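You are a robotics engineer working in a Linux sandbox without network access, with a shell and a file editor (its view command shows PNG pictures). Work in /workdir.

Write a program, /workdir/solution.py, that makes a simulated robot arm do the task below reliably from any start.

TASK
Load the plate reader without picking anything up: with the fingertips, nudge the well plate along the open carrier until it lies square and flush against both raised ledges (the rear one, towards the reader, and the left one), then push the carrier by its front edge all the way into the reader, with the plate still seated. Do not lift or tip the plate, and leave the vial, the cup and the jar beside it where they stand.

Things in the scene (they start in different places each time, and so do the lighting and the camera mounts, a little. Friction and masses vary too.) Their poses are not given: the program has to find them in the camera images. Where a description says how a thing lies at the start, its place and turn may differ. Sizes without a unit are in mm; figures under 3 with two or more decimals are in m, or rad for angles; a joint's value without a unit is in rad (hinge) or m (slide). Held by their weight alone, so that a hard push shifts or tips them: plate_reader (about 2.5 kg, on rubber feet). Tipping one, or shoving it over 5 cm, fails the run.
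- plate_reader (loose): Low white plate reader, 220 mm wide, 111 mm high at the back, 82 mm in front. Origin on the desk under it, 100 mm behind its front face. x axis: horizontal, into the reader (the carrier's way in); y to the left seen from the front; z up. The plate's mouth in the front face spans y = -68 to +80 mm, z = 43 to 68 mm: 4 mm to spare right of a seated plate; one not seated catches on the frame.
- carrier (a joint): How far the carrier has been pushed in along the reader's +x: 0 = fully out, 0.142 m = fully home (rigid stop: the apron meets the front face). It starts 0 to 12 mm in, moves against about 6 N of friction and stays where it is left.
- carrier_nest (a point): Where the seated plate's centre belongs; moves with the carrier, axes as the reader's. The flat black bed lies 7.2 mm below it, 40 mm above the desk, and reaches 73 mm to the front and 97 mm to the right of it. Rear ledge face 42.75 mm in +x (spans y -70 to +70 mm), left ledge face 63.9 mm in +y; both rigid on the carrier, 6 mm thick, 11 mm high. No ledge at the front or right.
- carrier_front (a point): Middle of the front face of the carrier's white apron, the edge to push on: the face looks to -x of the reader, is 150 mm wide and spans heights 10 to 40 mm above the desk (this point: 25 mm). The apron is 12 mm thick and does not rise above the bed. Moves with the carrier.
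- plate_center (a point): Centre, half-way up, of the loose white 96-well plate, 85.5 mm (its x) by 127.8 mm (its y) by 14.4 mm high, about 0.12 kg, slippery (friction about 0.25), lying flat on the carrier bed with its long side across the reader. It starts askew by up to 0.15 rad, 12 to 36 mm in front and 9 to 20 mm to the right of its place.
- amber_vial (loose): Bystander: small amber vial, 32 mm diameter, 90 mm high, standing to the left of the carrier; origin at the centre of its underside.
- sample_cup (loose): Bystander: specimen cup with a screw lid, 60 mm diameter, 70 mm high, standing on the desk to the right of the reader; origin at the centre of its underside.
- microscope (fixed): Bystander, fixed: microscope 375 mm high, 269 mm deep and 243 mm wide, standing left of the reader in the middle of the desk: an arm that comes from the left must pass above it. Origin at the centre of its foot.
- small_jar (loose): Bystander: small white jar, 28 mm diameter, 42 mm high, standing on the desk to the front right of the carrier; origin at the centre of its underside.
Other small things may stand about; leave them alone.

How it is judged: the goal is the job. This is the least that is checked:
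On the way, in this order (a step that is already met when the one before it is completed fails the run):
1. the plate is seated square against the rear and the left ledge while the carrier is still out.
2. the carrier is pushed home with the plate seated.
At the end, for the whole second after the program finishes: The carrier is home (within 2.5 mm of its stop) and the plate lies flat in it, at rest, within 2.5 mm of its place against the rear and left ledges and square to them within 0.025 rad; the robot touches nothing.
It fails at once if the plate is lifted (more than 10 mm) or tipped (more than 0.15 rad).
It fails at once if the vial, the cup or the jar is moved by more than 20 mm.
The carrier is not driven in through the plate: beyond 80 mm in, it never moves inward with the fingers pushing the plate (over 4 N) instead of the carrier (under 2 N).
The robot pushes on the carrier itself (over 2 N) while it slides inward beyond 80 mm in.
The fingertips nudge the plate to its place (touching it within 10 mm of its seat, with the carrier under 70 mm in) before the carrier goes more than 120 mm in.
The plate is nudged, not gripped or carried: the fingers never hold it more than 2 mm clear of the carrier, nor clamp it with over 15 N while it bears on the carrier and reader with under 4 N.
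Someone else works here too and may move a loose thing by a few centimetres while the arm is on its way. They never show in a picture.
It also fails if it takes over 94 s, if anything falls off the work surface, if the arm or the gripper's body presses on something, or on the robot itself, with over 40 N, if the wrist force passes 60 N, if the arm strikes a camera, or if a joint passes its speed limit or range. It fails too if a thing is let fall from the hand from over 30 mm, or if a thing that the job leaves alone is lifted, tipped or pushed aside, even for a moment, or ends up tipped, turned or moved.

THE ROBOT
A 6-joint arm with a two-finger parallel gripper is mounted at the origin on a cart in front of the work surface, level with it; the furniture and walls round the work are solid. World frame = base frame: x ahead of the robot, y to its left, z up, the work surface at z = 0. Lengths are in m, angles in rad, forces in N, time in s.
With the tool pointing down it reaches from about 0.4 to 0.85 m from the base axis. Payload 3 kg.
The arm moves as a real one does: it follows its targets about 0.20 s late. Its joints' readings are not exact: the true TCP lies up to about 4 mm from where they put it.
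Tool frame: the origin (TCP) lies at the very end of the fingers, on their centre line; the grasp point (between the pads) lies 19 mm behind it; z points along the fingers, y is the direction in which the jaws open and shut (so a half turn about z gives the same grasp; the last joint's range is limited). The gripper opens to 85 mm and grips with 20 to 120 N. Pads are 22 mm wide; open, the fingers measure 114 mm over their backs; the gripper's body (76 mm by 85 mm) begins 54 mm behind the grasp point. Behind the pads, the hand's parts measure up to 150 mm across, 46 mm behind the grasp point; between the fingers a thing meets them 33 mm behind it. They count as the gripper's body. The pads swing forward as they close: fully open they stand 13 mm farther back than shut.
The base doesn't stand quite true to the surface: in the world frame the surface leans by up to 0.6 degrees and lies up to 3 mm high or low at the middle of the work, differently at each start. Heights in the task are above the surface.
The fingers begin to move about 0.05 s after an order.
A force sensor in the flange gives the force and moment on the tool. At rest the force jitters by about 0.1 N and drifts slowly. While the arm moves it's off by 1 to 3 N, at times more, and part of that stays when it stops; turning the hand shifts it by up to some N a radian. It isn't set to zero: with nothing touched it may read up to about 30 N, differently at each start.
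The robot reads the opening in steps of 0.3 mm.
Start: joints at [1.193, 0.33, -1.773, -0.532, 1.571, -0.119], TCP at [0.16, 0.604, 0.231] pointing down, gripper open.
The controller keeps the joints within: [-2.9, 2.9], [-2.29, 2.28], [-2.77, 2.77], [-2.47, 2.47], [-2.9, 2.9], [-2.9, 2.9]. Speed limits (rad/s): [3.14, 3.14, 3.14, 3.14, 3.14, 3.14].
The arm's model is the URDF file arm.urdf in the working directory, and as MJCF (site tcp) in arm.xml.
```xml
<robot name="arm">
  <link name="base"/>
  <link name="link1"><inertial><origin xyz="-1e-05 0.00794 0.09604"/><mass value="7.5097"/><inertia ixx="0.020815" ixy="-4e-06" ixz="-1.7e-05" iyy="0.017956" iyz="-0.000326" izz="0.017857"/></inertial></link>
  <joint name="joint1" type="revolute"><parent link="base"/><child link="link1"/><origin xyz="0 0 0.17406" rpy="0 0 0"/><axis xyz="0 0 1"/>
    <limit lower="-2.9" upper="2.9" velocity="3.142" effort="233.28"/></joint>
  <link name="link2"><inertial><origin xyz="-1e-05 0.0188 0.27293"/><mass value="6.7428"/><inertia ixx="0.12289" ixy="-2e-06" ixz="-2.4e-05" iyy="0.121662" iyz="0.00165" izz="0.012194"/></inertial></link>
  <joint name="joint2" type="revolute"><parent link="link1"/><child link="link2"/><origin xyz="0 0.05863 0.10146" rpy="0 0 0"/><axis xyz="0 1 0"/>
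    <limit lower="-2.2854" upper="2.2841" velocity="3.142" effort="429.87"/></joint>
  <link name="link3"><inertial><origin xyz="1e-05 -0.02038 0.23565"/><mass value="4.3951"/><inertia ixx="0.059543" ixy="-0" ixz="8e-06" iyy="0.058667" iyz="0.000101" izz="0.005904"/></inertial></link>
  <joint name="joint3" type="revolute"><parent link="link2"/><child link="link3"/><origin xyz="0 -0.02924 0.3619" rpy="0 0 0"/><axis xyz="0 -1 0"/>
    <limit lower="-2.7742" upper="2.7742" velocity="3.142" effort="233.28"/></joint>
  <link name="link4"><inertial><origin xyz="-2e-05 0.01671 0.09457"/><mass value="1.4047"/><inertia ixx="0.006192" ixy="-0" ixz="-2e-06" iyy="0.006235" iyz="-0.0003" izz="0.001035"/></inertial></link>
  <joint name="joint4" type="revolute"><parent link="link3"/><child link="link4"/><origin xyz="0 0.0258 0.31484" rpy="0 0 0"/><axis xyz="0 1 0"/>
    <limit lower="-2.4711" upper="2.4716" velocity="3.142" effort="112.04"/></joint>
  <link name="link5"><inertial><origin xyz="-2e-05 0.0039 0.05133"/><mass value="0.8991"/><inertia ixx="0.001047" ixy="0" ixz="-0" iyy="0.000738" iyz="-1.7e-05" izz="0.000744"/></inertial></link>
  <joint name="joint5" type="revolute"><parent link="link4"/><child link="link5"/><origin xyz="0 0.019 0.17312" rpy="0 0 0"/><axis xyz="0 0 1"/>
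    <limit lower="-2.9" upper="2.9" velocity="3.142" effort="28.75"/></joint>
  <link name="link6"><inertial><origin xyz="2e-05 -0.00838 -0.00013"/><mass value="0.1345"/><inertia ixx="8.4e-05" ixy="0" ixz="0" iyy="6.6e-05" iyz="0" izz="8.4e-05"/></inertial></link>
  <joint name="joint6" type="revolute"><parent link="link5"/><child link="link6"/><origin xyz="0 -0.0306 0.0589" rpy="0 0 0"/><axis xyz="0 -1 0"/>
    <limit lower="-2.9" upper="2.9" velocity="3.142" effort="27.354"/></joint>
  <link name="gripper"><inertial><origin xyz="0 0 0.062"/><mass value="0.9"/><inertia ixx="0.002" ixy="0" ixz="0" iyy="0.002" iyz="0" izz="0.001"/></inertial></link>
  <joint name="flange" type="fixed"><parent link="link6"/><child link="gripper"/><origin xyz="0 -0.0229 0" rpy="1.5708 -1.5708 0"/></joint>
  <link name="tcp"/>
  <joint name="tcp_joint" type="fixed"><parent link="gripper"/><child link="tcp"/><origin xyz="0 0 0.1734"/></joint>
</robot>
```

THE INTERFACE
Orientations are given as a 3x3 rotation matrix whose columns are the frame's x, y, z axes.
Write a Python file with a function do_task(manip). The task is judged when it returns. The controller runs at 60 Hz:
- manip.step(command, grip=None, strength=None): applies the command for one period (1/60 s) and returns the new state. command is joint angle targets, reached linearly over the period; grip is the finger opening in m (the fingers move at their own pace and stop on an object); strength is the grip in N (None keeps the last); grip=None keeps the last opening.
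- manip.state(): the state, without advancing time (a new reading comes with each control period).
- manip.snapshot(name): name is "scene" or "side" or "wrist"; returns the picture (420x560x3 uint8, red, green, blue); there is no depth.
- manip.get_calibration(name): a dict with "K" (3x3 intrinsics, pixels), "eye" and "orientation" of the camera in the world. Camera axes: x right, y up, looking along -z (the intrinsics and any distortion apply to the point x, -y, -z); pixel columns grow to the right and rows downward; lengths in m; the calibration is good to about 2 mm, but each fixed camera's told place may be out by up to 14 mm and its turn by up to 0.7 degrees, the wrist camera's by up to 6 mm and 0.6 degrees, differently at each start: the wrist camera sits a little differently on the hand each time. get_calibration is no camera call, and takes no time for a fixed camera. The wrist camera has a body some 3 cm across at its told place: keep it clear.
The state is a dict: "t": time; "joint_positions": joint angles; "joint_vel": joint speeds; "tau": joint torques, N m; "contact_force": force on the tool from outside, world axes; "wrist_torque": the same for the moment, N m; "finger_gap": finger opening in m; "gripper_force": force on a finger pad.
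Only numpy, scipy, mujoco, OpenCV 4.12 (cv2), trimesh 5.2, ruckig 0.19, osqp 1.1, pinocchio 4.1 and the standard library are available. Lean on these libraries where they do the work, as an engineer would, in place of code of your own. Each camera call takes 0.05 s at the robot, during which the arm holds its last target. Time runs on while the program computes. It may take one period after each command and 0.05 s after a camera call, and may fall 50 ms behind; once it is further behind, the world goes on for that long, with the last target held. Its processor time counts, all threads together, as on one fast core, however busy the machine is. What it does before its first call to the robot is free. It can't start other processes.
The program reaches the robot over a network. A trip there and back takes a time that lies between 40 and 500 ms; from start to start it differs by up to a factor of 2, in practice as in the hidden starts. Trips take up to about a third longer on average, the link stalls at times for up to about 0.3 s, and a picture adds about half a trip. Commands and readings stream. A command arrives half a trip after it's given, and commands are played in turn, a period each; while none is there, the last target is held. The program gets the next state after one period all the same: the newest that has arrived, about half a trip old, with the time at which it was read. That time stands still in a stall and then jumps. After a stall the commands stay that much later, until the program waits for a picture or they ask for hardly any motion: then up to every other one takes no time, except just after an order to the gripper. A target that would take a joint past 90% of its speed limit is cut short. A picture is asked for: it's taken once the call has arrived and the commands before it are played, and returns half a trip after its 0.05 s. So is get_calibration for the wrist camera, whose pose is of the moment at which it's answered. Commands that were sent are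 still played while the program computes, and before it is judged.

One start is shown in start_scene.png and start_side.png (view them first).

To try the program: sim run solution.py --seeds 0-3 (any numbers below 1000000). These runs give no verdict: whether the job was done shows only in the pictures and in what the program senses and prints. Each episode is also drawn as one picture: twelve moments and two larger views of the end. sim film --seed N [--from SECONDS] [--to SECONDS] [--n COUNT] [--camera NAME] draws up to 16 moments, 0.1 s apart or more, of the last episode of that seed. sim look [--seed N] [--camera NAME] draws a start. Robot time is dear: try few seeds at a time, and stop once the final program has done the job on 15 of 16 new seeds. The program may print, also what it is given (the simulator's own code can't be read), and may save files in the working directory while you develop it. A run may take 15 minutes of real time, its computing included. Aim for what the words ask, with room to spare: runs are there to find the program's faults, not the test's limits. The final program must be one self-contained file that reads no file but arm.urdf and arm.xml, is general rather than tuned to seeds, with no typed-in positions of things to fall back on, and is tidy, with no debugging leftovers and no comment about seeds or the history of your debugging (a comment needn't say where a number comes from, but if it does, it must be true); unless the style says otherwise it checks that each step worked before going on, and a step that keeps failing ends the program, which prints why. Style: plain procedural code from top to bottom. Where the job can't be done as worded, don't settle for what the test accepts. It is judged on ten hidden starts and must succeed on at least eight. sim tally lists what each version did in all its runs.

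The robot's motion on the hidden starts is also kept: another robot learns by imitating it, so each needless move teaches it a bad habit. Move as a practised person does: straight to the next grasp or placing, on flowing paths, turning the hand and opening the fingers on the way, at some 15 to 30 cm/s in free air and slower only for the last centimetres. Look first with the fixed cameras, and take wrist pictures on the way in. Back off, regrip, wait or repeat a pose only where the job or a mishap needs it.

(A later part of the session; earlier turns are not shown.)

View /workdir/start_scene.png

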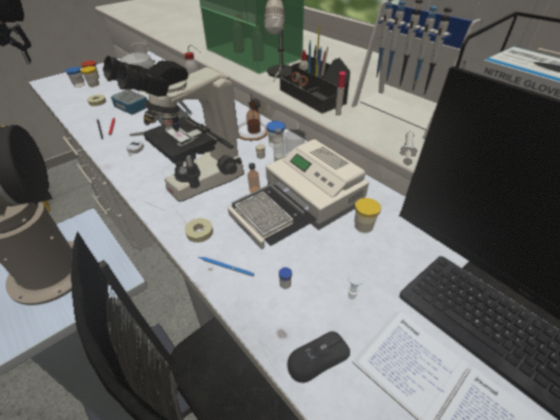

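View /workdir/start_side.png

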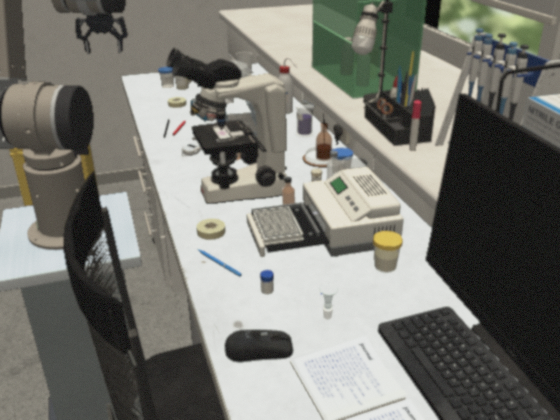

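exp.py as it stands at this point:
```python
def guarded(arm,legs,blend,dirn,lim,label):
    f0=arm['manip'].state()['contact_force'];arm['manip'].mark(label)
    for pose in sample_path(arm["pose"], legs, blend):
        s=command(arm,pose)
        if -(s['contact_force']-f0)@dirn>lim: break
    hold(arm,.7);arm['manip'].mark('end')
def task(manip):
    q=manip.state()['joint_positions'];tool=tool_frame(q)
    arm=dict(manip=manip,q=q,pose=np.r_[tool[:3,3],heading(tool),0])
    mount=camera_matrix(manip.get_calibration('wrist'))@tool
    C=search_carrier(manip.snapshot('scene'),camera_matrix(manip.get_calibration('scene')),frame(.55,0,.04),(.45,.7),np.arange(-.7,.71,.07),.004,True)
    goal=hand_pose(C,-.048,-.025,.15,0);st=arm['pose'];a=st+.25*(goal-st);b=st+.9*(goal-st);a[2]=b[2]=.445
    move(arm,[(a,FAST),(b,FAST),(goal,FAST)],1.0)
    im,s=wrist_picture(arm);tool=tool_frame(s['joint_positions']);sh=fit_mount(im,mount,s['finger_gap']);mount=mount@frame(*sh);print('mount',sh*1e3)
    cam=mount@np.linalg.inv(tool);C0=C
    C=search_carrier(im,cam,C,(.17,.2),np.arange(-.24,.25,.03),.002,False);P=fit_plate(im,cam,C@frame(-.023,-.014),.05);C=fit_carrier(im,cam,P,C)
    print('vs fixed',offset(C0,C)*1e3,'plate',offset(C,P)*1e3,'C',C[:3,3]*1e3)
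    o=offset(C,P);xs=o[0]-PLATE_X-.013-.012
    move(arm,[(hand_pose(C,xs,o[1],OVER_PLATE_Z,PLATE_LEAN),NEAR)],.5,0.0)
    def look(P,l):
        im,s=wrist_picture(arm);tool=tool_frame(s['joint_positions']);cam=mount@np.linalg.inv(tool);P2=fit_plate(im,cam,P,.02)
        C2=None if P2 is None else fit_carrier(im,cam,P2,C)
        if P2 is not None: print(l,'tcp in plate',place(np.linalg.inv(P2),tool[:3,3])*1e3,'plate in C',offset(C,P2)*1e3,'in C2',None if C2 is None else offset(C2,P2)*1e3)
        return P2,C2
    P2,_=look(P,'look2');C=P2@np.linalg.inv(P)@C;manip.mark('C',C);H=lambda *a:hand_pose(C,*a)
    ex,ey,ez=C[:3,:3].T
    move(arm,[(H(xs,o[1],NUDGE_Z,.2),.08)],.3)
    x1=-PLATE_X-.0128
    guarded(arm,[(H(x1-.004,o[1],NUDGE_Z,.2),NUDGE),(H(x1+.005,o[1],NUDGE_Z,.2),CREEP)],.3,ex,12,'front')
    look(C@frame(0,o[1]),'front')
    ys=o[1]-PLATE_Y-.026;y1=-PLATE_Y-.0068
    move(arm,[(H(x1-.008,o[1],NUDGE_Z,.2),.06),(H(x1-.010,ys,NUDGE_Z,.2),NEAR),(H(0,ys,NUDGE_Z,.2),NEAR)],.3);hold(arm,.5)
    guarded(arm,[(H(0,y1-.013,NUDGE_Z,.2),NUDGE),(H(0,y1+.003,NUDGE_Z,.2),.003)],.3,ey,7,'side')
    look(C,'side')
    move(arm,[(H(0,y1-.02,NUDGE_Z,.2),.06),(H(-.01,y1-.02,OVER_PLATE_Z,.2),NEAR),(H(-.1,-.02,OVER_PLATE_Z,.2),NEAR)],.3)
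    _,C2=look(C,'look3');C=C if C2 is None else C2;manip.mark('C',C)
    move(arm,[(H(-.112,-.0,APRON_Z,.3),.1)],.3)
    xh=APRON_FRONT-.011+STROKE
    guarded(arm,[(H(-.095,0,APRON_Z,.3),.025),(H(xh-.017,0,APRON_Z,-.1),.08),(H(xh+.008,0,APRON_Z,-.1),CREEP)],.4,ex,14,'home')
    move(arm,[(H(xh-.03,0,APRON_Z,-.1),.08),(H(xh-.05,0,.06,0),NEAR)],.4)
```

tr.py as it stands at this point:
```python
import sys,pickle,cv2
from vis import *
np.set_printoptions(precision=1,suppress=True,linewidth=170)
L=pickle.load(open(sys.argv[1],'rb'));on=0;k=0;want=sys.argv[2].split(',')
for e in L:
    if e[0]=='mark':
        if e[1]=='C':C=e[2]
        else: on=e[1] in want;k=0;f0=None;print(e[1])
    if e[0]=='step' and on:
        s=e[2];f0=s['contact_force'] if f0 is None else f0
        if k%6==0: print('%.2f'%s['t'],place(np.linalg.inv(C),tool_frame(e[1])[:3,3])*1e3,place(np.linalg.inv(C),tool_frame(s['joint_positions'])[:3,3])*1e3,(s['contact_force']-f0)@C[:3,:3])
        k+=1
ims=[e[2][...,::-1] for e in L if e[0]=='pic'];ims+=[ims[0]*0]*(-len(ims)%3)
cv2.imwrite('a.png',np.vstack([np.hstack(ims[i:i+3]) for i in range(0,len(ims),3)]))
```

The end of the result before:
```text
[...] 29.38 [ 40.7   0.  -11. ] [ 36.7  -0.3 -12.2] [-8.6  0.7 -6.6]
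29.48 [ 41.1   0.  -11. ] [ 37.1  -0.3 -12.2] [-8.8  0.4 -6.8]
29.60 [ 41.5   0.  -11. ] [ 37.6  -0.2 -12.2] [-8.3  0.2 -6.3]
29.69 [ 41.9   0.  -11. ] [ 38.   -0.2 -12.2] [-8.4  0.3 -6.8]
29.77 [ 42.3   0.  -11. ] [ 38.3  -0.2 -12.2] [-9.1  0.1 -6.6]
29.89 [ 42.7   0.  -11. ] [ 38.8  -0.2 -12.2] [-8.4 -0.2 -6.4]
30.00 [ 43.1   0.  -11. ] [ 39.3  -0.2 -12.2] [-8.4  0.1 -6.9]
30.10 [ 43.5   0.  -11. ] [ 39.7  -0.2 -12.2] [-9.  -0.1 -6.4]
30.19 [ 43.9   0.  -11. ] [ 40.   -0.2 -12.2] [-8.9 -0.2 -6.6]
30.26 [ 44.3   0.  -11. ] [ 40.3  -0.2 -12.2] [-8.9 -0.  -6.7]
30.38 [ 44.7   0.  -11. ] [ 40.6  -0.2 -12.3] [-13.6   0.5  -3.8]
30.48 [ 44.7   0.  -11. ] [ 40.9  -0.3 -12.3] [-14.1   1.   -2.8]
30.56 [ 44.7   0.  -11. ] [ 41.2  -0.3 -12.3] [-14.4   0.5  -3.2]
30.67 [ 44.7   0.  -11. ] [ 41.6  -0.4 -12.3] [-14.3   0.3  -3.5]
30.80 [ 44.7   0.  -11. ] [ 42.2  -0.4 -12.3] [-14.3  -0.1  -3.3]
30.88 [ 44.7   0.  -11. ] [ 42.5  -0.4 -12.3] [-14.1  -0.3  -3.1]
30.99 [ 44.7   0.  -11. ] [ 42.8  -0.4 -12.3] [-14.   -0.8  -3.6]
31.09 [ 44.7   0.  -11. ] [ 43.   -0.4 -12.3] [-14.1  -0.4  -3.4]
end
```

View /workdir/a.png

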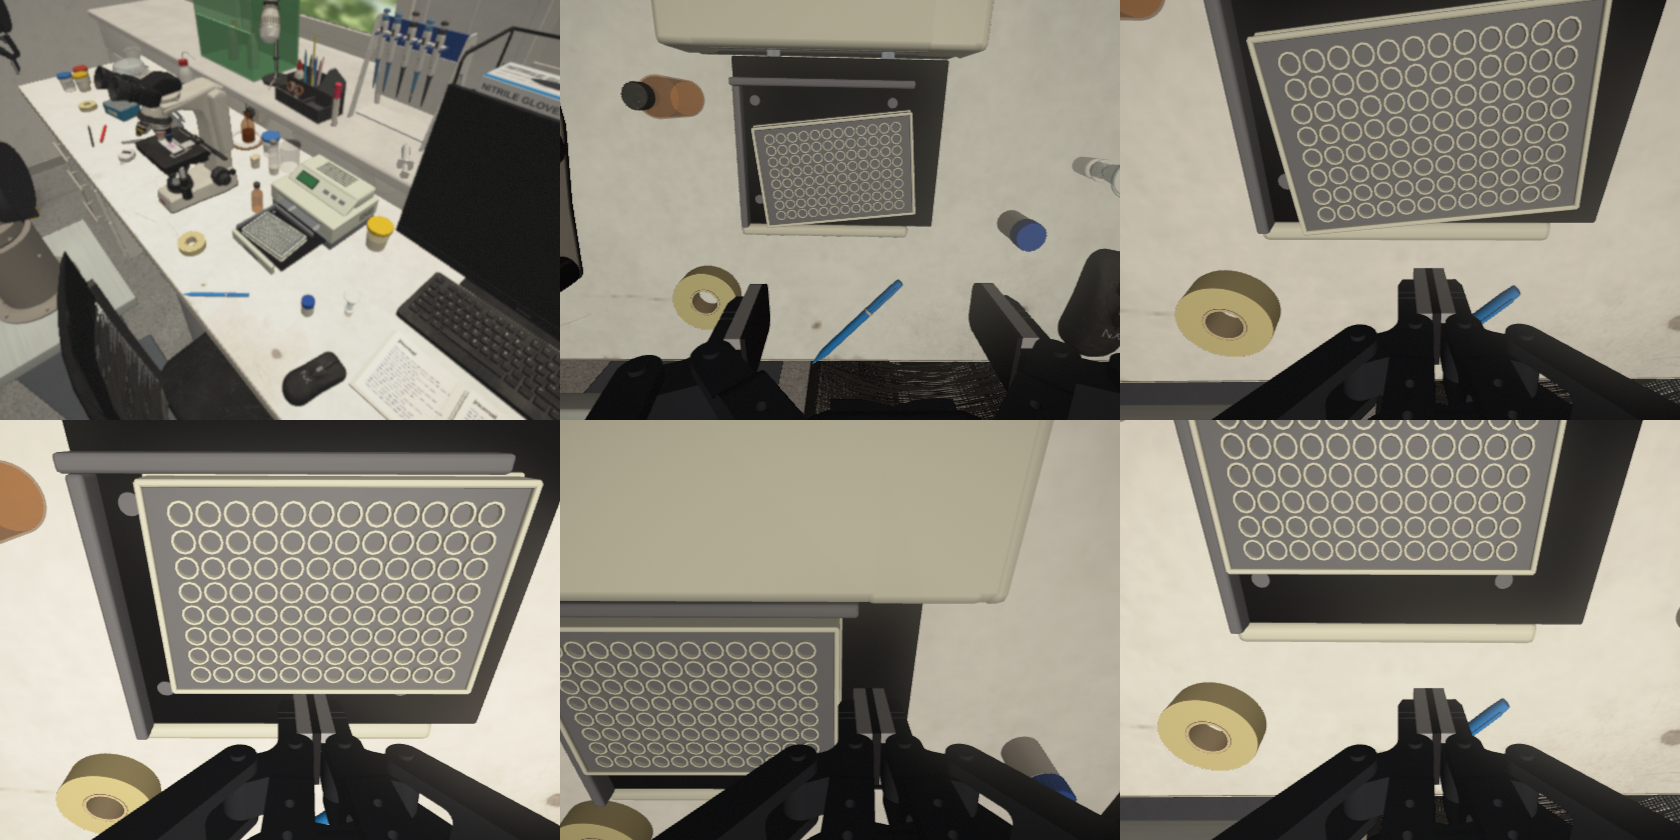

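```bash
cd /workdir; python - <<'E'
s=open('exp.py').read()
s=s.replace("goal=hand_pose(C,-.048,-.025,.15,0)","goal=hand_pose(C,-.06,-.025,.15,-.1)").replace("    print('vs fixed'","    manip.mark('C1',C,cam)\n    print('vs fixed'")
s=s.replace("H(x1+.005,","H(x1+.002,").replace("    look(C@frame(0,o[1]),'front')\n","")
a=s.index("    guarded(arm,[(H(0,y1-.013");b=s.index("    move(arm,[(H(0,y1-.02,NUDGE")
s=s[:a]+"""    for z in (.0075,.010,.012,.014):
        if z>.008: move(arm,[(H(0,y1-.016,z,.2),.03)],.3)
        guarded(arm,[(H(0.001,y1-.009,z,.2),NUDGE),(H(0.002,y1+.001,z,.2),.003)],.3,ey,2.5,'side')
        look(C,'side%g'%z)
"""+s[b:].replace("H(0,y1-.02,NUDGE_Z","H(0.002,y1-.02,.014")
s=s.replace("(H(xh-.017,0,APRON_Z,-.1),.08),(H(xh+.008,0,APRON_Z,-.1),CREEP)],.4,ex,14","(H(xh-.017,0,APRON_Z-.005,-.1),.08),(H(xh+.008,0,APRON_Z-.005,-.1),CREEP)],.4,ex,11.5")
s=s.replace("H(xh-.05,0,.06,0),NEAR)],.4)","H(xh-.065,0,.06,-.1),NEAR)],.4);wrist_picture(arm);manip.snapshot('scene')")
open('exp.py','w').write(s)
E
sed -i "s/        if e\[1\]=='C':C=e\[2\]/        if e[1] in('C','C1'):C=e[2]/" tr.py
cat vis.py mot.py exp.py wrap.py > dev.py; sim run dev.py --seeds 3 | tee o.txt; python tr.py $(grep -o 'data/run.*pkl' o.txt | head -1) side,home | awk 'NR%2==0 || length<10'
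```

View /workdir/a.png

```text
seed 3: ran (51.0 s, 0.62 s of it while the program computed)
  peaks (forces smoothed over 0.04 s; joint_speed as a share of its limit): {'wrist_N': 13.51, 'joint_speed': 0.36}
  printed:
    mount [-0.03  0.76 -2.19]
    vs fixed [ 6.83  2.42 18.04] plate [-20.12 -15.57 168.61] C [ 492.04 -191.36   39.04]
    look2 tcp in plate [-67.11  11.89  27.78] plate in C [-19.67 -16.03 169.66] in C2 [-20.54 -15.54 170.64]
    side0.0075 tcp in plate [ -0.93 -76.09   5.53] plate in C [ 0.4  -1.56 21.89] in C2 [-0.6  -1.46 27.94]
    side0.01 tcp in plate [  0.37 -75.07   7.9 ] plate in C [ 1.02  4.11 -2.05] in C2 [-0.65 -1.4  26.79]
    side0.012 tcp in plate [  1.68 -73.77   9.92] plate in C [ 0.82  4.05 -5.63] in C2 [-0.81 -1.43 22.02]
    side0.014 tcp in plate [  1.74 -73.84  11.96] plate in C [ 0.81  4.05 -5.64] in C2 [-0.84 -1.45 21.8 ]
    look3 tcp in plate [-99.2  -27.86  25.13] plate in C [-0.42  6.01 -4.57] in C2 None
    data/run_1799218034421.pkl
seed 3 drawn, picture: /workdir/pics/film_14_3.png
1 run
front
end
side
14.24 [  -0.  -105.5    7.5] [  -4.8 -109.8    7.9] [0. 0. 0.]
14.43 [   0.1 -102.4    7.5] [  -1.2 -107.     7.7] [0.5 0.1 0.7]
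14.63 [  0.4 -94.5   7.5] [  -0.2 -105.9    7.6] [-0.5 -0.1  0.5]
14.88 [  0.7 -86.5   7.5] [   0.6 -104.     7.5] [-0.3 -0.2  0.6]
14.93 [  1.  -80.    7.5] [   1.2 -102.9    7.5] [-0.4 -0.3  0.7]
15.22 [  1.1 -79.    7.5] [ -0.3 -91.7   4.9] [ 0.1 -0.3  0.9]
15.46 [  1.1 -78.4   7.5] [  0.3 -87.5   6.6] [ 0.4 -0.7  0.1]
15.67 [  1.2 -77.8   7.5] [  0.8 -81.9   7.3] [1.1 0.  1.1]
15.83 [  1.2 -77.2   7.5] [  1.  -79.6   7.4] [ 0.9 -0.8  0.7]
16.04 [  1.3 -76.6   7.5] [  1.1 -78.4   7.5] [-0.1 -2.8  0.9]
16.26 [  1.3 -76.6   7.5] [  1.1 -78.    7.6] [-0.8 -6.1  1.4]
16.42 [  1.3 -76.6   7.5] [  1.1 -77.8   7.7] [-1.9 -8.4  1.1]
16.64 [  1.3 -76.6   7.5] [  1.1 -77.7   7.7] [-2.1 -8.9  1.4]
end
side
18.08 [  0.  -86.7  10. ] [  1.1 -77.6   7.7] [0. 0. 0.]
18.28 [  0.4 -83.7  10. ] [  1.1 -78.1   8.1] [ 2.3  8.  -0.2]
18.49 [  1.  -79.4  10. ] [  0.  -82.2   8.8] [ 2.6  9.3 -0.5]
18.70 [  1.1 -78.8  10. ] [  0.2 -84.2   9.6] [ 2.  10.2 -1. ]
18.87 [  1.1 -78.2  10. ] [  0.4 -84.3  10.4] [ 2.2 10.  -0.6]
19.05 [  1.2 -77.6  10. ] [  1.3 -82.9  11. ] [ 2.1  9.6 -0.7]
19.27 [  1.3 -77.   10. ] [  2.5 -80.4  11.3] [1.5 9.2 0. ]
19.49 [  1.3 -76.4  10. ] [  1.9 -78.5  10.6] [ 2.1  8.9 -0.4]
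19.62 [  1.4 -75.8  10. ] [  1.6 -77.9  10.3] [ 2.2  9.1 -0.4]
19.90 [  1.4 -75.2  10. ] [  1.3 -77.   10.1] [1.8 6.6 0.3]
20.10 [  1.5 -74.6  10. ] [  1.2 -76.6  10.1] [1.4 3.5 0.3]
20.30 [  1.6 -74.   10. ] [  1.1 -76.3  10.1] [0.3 0.9 0.5]
20.49 [  1.6 -73.4  10. ] [  1.1 -75.8  10.1] [-0.1  0.5  0.7]
20.69 [  1.7 -72.8  10. ] [  1.1 -75.3  10.1] [-0.3  0.5  0.6]
20.90 [  1.7 -72.2  10. ] [  1.1 -74.7  10.1] [-0.3  0.2  0.6]
21.10 [  1.8 -71.6  10. ] [  1.1 -74.1  10.1] [-0.6  0.4  1.1]
21.29 [  1.9 -71.   10. ] [  1.1 -73.6  10. ] [-0.7  0.   1.3]
21.48 [  1.9 -70.5  10. ] [  1.2 -73.   10. ] [-0.2  0.1  0.9]
21.68 [  2.  -69.9  10. ] [  1.2 -72.5  10. ] [-0.6  0.1  1.4]
21.90 [  2.  -69.7  10. ] [  1.2 -71.9  10. ] [-0.4  0.2  1.4]
22.10 [  2.  -69.7  10. ] [  1.2 -71.3  10. ] [-0.8  0.1  1.7]
22.28 [  2.  -69.7  10. ] [  1.2 -71.   10. ] [-0.8  0.4  1.9]
22.44 [  2.  -69.7  10. ] [  1.2 -71.   10. ] [-0.7  0.1  1.6]
end
side
24.12 [  0.  -86.7  12. ] [  0.  -72.4   9.6] [0. 0. 0.]
24.25 [  0.4 -83.7  12. ] [ -0.2 -76.9  10.6] [-0.  0. -0.]
24.52 [  1.  -79.4  12. ] [  0.5 -84.9  13.1] [-0.  -0.7 -0. ]
24.73 [  1.1 -78.8  12. ] [  0.6 -85.5  13.3] [-0.4 -0.4 -0.2]
24.85 [  1.1 -78.2  12. ] [  0.6 -85.5  13.3] [-0.1 -0.4  0.1]
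25.12 [  1.2 -77.6  12. ] [  2.2 -81.6  13.3] [-0.4 -0.3 -0.2]
25.32 [  1.3 -77.   12. ] [  1.6 -79.1  12.2] [-0.2 -0.8  0.3]
25.52 [  1.3 -76.4  12. ] [  1.  -77.8  11.5] [ 0.1 -1.1 -0. ]
25.69 [  1.4 -75.8  12. ] [  0.8 -77.2  11.2] [ 0.2 -1.4  0.4]
25.92 [  1.4 -75.2  12. ] [  0.6 -76.4  10.9] [ 0.  -0.9  0.3]
26.10 [  1.5 -74.6  12. ] [  0.6 -75.9  10.7] [ 0.1 -0.7 -0.3]
26.30 [  1.6 -74.   12. ] [  0.5 -75.2  10.5] [-0.2 -0.8 -0.2]
26.50 [  1.6 -73.4  12. ] [  0.7 -74.8  11. ] [-0.1 -0.6  0.1]
26.72 [  1.7 -72.8  12. ] [  1.3 -74.5  11.9] [ 0.1 -0.8 -0.2]
26.90 [  1.7 -72.2  12. ] [  1.4 -73.9  11.9] [-0.4 -1.  -0.2]
27.09 [  1.8 -71.6  12. ] [  1.4 -73.5  11.9] [-0.1 -0.9 -0.2]
27.32 [  1.9 -71.   12. ] [  1.6 -72.5  12. ] [-0.3 -1.4 -0.2]
27.48 [  1.9 -70.5  12. ] [  1.9 -72.1  12.1] [-0.2 -1.4 -0.2]
27.73 [  2.  -69.9  12. ] [  2.  -71.2  12.1] [ 0.  -1.6 -0.3]
27.87 [  2.  -69.7  12. ] [  2.  -70.8  12.1] [-0.3 -1.9 -0.2]
28.12 [  2.  -69.7  12. ] [  2.1 -70.1  12.1] [-0.5 -1.8 -0.2]
28.32 [  2.  -69.7  12. ] [  2.1 -69.8  12. ] [-0.3 -1.8 -0.1]
28.52 [  2.  -69.7  12. ] [  2.1 -69.7  12.1] [-0.1 -1.8 -0.2]
end
side
30.17 [  0.  -86.7  14. ] [  1.5 -71.1  12.1] [0. 0. 0.]
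30.40 [  0.4 -83.7  14. ] [  0.9 -79.9  13.9] [-0.5  0.2 -0. ]
30.58 [  1.  -79.4  14. ] [  0.6 -85.1  15.2] [-0.4  0.2 -0.6]
30.80 [  1.1 -78.8  14. ] [  0.6 -86.2  15.5] [-0.4  0.9 -0.6]
31.01 [  1.1 -78.2  14. ] [  0.7 -85.9  15.5] [-0.7  0.4 -0.6]
31.23 [  1.2 -77.6  14. ] [  2.2 -82.2  15.4] [-0.3 -0.1 -0.5]
31.42 [  1.3 -77.   14. ] [  1.5 -79.6  14.3] [-0.4  0.  -0.4]
31.60 [  1.3 -76.4  14. ] [  1.  -78.3  13.6] [-0.4 -0.  -0.1]
31.81 [  1.4 -75.8  14. ] [  0.7 -77.5  13.2] [-0.4 -0.3 -0.2]
32.00 [  1.4 -75.2  14. ] [  0.6 -76.8  13. ] [ 0.  -0.  -0.4]
32.21 [  1.5 -74.6  14. ] [  0.6 -75.8  12.7] [-0.3 -0.  -0.5]
32.41 [  1.6 -74.   14. ] [  0.6 -75.1  12.5] [-0.7 -0.  -0.4]
32.63 [  1.6 -73.4  14. ] [  1.  -74.6  13.4] [-0.4 -0.4 -0.4]
32.78 [  1.7 -72.8  14. ] [  1.1 -74.2  13.6] [-0.7 -0.3 -0.2]
33.02 [  1.7 -72.2  14. ] [  1.3 -73.5  13.7] [-0.6  0.4 -0.2]
33.23 [  1.8 -71.6  14. ] [  1.6 -73.1  14. ] [-0.2  0.5 -0.5]
33.42 [  1.9 -71.   14. ] [  1.6 -72.5  13.9] [-0.4 -0.5 -0.4]
33.63 [  1.9 -70.5  14. ] [  1.7 -71.8  13.9] [-0.7  0.3 -0.7]
33.83 [  2.  -69.9  14. ] [  1.8 -71.2  13.9] [-0.2  0.2 -0.9]
34.03 [  2.  -69.7  14. ] [  2.1 -70.7  14.1] [-0.4  0.2 -0.6]
34.17 [  2.  -69.7  14. ] [  2.1 -70.3  14.1] [-0.5  0.1 -0.4]
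34.42 [  2.  -69.7  14. ] [  2.1 -69.8  14.1] [-0.5  0.3 -0.3]
34.58 [  2.  -69.7  14. ] [  2.1 -69.8  14.1] [-0.2  0.2 -0.5]
end
home
38.48 [-112.   -0.  -11.] [-103.7  -12.3   15.3] [0. 0. 0.]
38.67 [-110.9    0.   -11. ] [-109.4   -4.7   -0.6] [ 0.  -0.7 -0.7]
38.86 [-106.4    0.   -11. ] [-111.5   -0.9   -8.6] [-0.3 -0.5 -0.7]
39.08 [-101.4    0.   -11. ] [-111.2   -0.1  -10.7] [-0.2 -0.   0. ]
39.23 [-95.8   0.  -11. ] [-109.7   -0.   -10.9] [-0.8  0.2 -0.5]
39.45 [-84.    0.  -11.4] [-105.4   -0.2  -11. ] [-0.6 -0.1 -0.9]
39.68 [-68.8   0.  -12.1] [-99.7  -0.5 -10.9] [-1.1  0.  -0. ]
39.88 [-53.5   0.  -12.7] [-95.1  -0.5 -12.5] [-8.8 -3.   6.1]
40.07 [-38.3   0.  -13.3] [-82.4  -0.8 -12.9] [-8.2 -2.1  8.2]
40.26 [-23.1   0.  -13.9] [-68.1  -1.  -13.5] [-8.1 -1.9 10.2]
40.45 [ -7.9   0.  -14.5] [-53.4  -1.1 -14.1] [-7.6 -2.7  9.9]
40.67 [  7.3   0.  -15.1] [-36.9  -1.3 -14.9] [-7.9 -3.8  8.3]
40.85 [ 22.2   0.  -15.7] [-23.   -1.3 -15.7] [-8.1 -2.5  7.9]
41.06 [ 29.3   0.  -16. ] [ -7.1  -1.4 -16.5] [-8.6 -3.7  7.1]
41.27 [ 30.3   0.  -16. ] [  9.4  -1.4 -17.3] [-7.6 -3.5  6.2]
41.43 [ 31.1   0.  -16. ] [ 19.7  -1.4 -17.8] [-7.4 -4.2  4.6]
41.67 [ 31.9   0.  -16. ] [ 26.4  -1.4 -18.1] [-7.1 -3.6  4.9]
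41.83 [ 32.7   0.  -16. ] [ 27.8  -1.4 -18.1] [-7.3 -4.2  5. ]
42.03 [ 33.5   0.  -16. ] [ 28.8  -1.4 -18. ] [-7.  -3.4  2.1]
42.27 [ 34.3   0.  -16. ] [ 30.   -1.4 -17.8] [-7.6 -3.7 -3.1]
42.48 [ 35.1   0.  -16. ] [ 31.   -1.4 -17.6] [-6.7 -2.6 -6.2]
42.67 [ 35.9   0.  -16. ] [ 32.1  -1.2 -17.1] [-7.  -1.4 -6. ]
42.88 [ 36.7   0.  -16. ] [ 33.1  -1.2 -17. ] [-6.8 -1.3 -5.1]
43.08 [ 37.5   0.  -16. ] [ 34.   -1.2 -17. ] [-6.9 -1.4 -5. ]
43.21 [ 38.3   0.  -16. ] [ 34.5  -1.2 -17. ] [-6.8 -1.6 -4.4]
43.48 [ 39.1   0.  -16. ] [ 35.5  -1.2 -17. ] [-7.  -1.8 -4.4]
43.65 [ 39.9   0.  -16. ] [ 36.2  -1.2 -17. ] [-7.  -2.4 -4.5]
43.87 [ 40.7   0.  -16. ] [ 37.1  -1.2 -17. ] [-7.2 -2.1 -4.5]
44.06 [ 41.5   0.  -16. ] [ 37.9  -1.2 -16.9] [-7.  -2.  -4.5]
44.27 [ 42.3   0.  -16. ] [ 38.7  -1.2 -16.9] [-6.7 -2.3 -4.6]
44.48 [ 43.1   0.  -16. ] [ 39.6  -1.2 -16.9] [-6.9 -2.7 -4.6]
44.67 [ 43.9   0.  -16. ] [ 40.4  -1.2 -16.9] [-7.1 -2.4 -4.8]
44.85 [ 44.7   0.  -16. ] [ 41.1  -1.2 -16.9] [-7.2 -2.9 -4.7]
45.07 [ 45.5   0.  -16. ] [ 42.   -1.2 -16.9] [-7.2 -3.1 -4.6]
45.27 [ 46.3   0.  -16. ] [ 42.8  -1.2 -16.9] [-6.7 -2.9 -5. ]
45.47 [ 47.1   0.  -16. ] [ 43.6  -1.3 -16.9] [-7.2 -3.1 -4.6]
45.64 [ 47.9   0.  -16. ] [ 44.3  -1.3 -16.9] [-7.4 -3.2 -4.9]
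45.80 [ 48.7   0.  -16. ] [ 44.9  -1.3 -16.9] [-6.8 -3.1 -4.6]
46.07 [ 49.5   0.  -16. ] [ 46.   -1.3 -16.9] [-7.  -3.5 -4.5]
46.24 [ 49.9   0.  -16. ] [ 46.4  -1.3 -17. ] [-12.3  -2.4  -0.8]
46.47 [ 49.9   0.  -16. ] [ 47.3  -1.1 -17.1] [-12.6  -1.6  -0.3]
46.64 [ 49.9   0.  -16. ] [ 48.   -1.  -17.1] [-12.7  -1.4  -0.1]
46.86 [ 49.9   0.  -16. ] [ 48.3  -1.  -17.1] [-12.7  -1.2   0. ]
end
```

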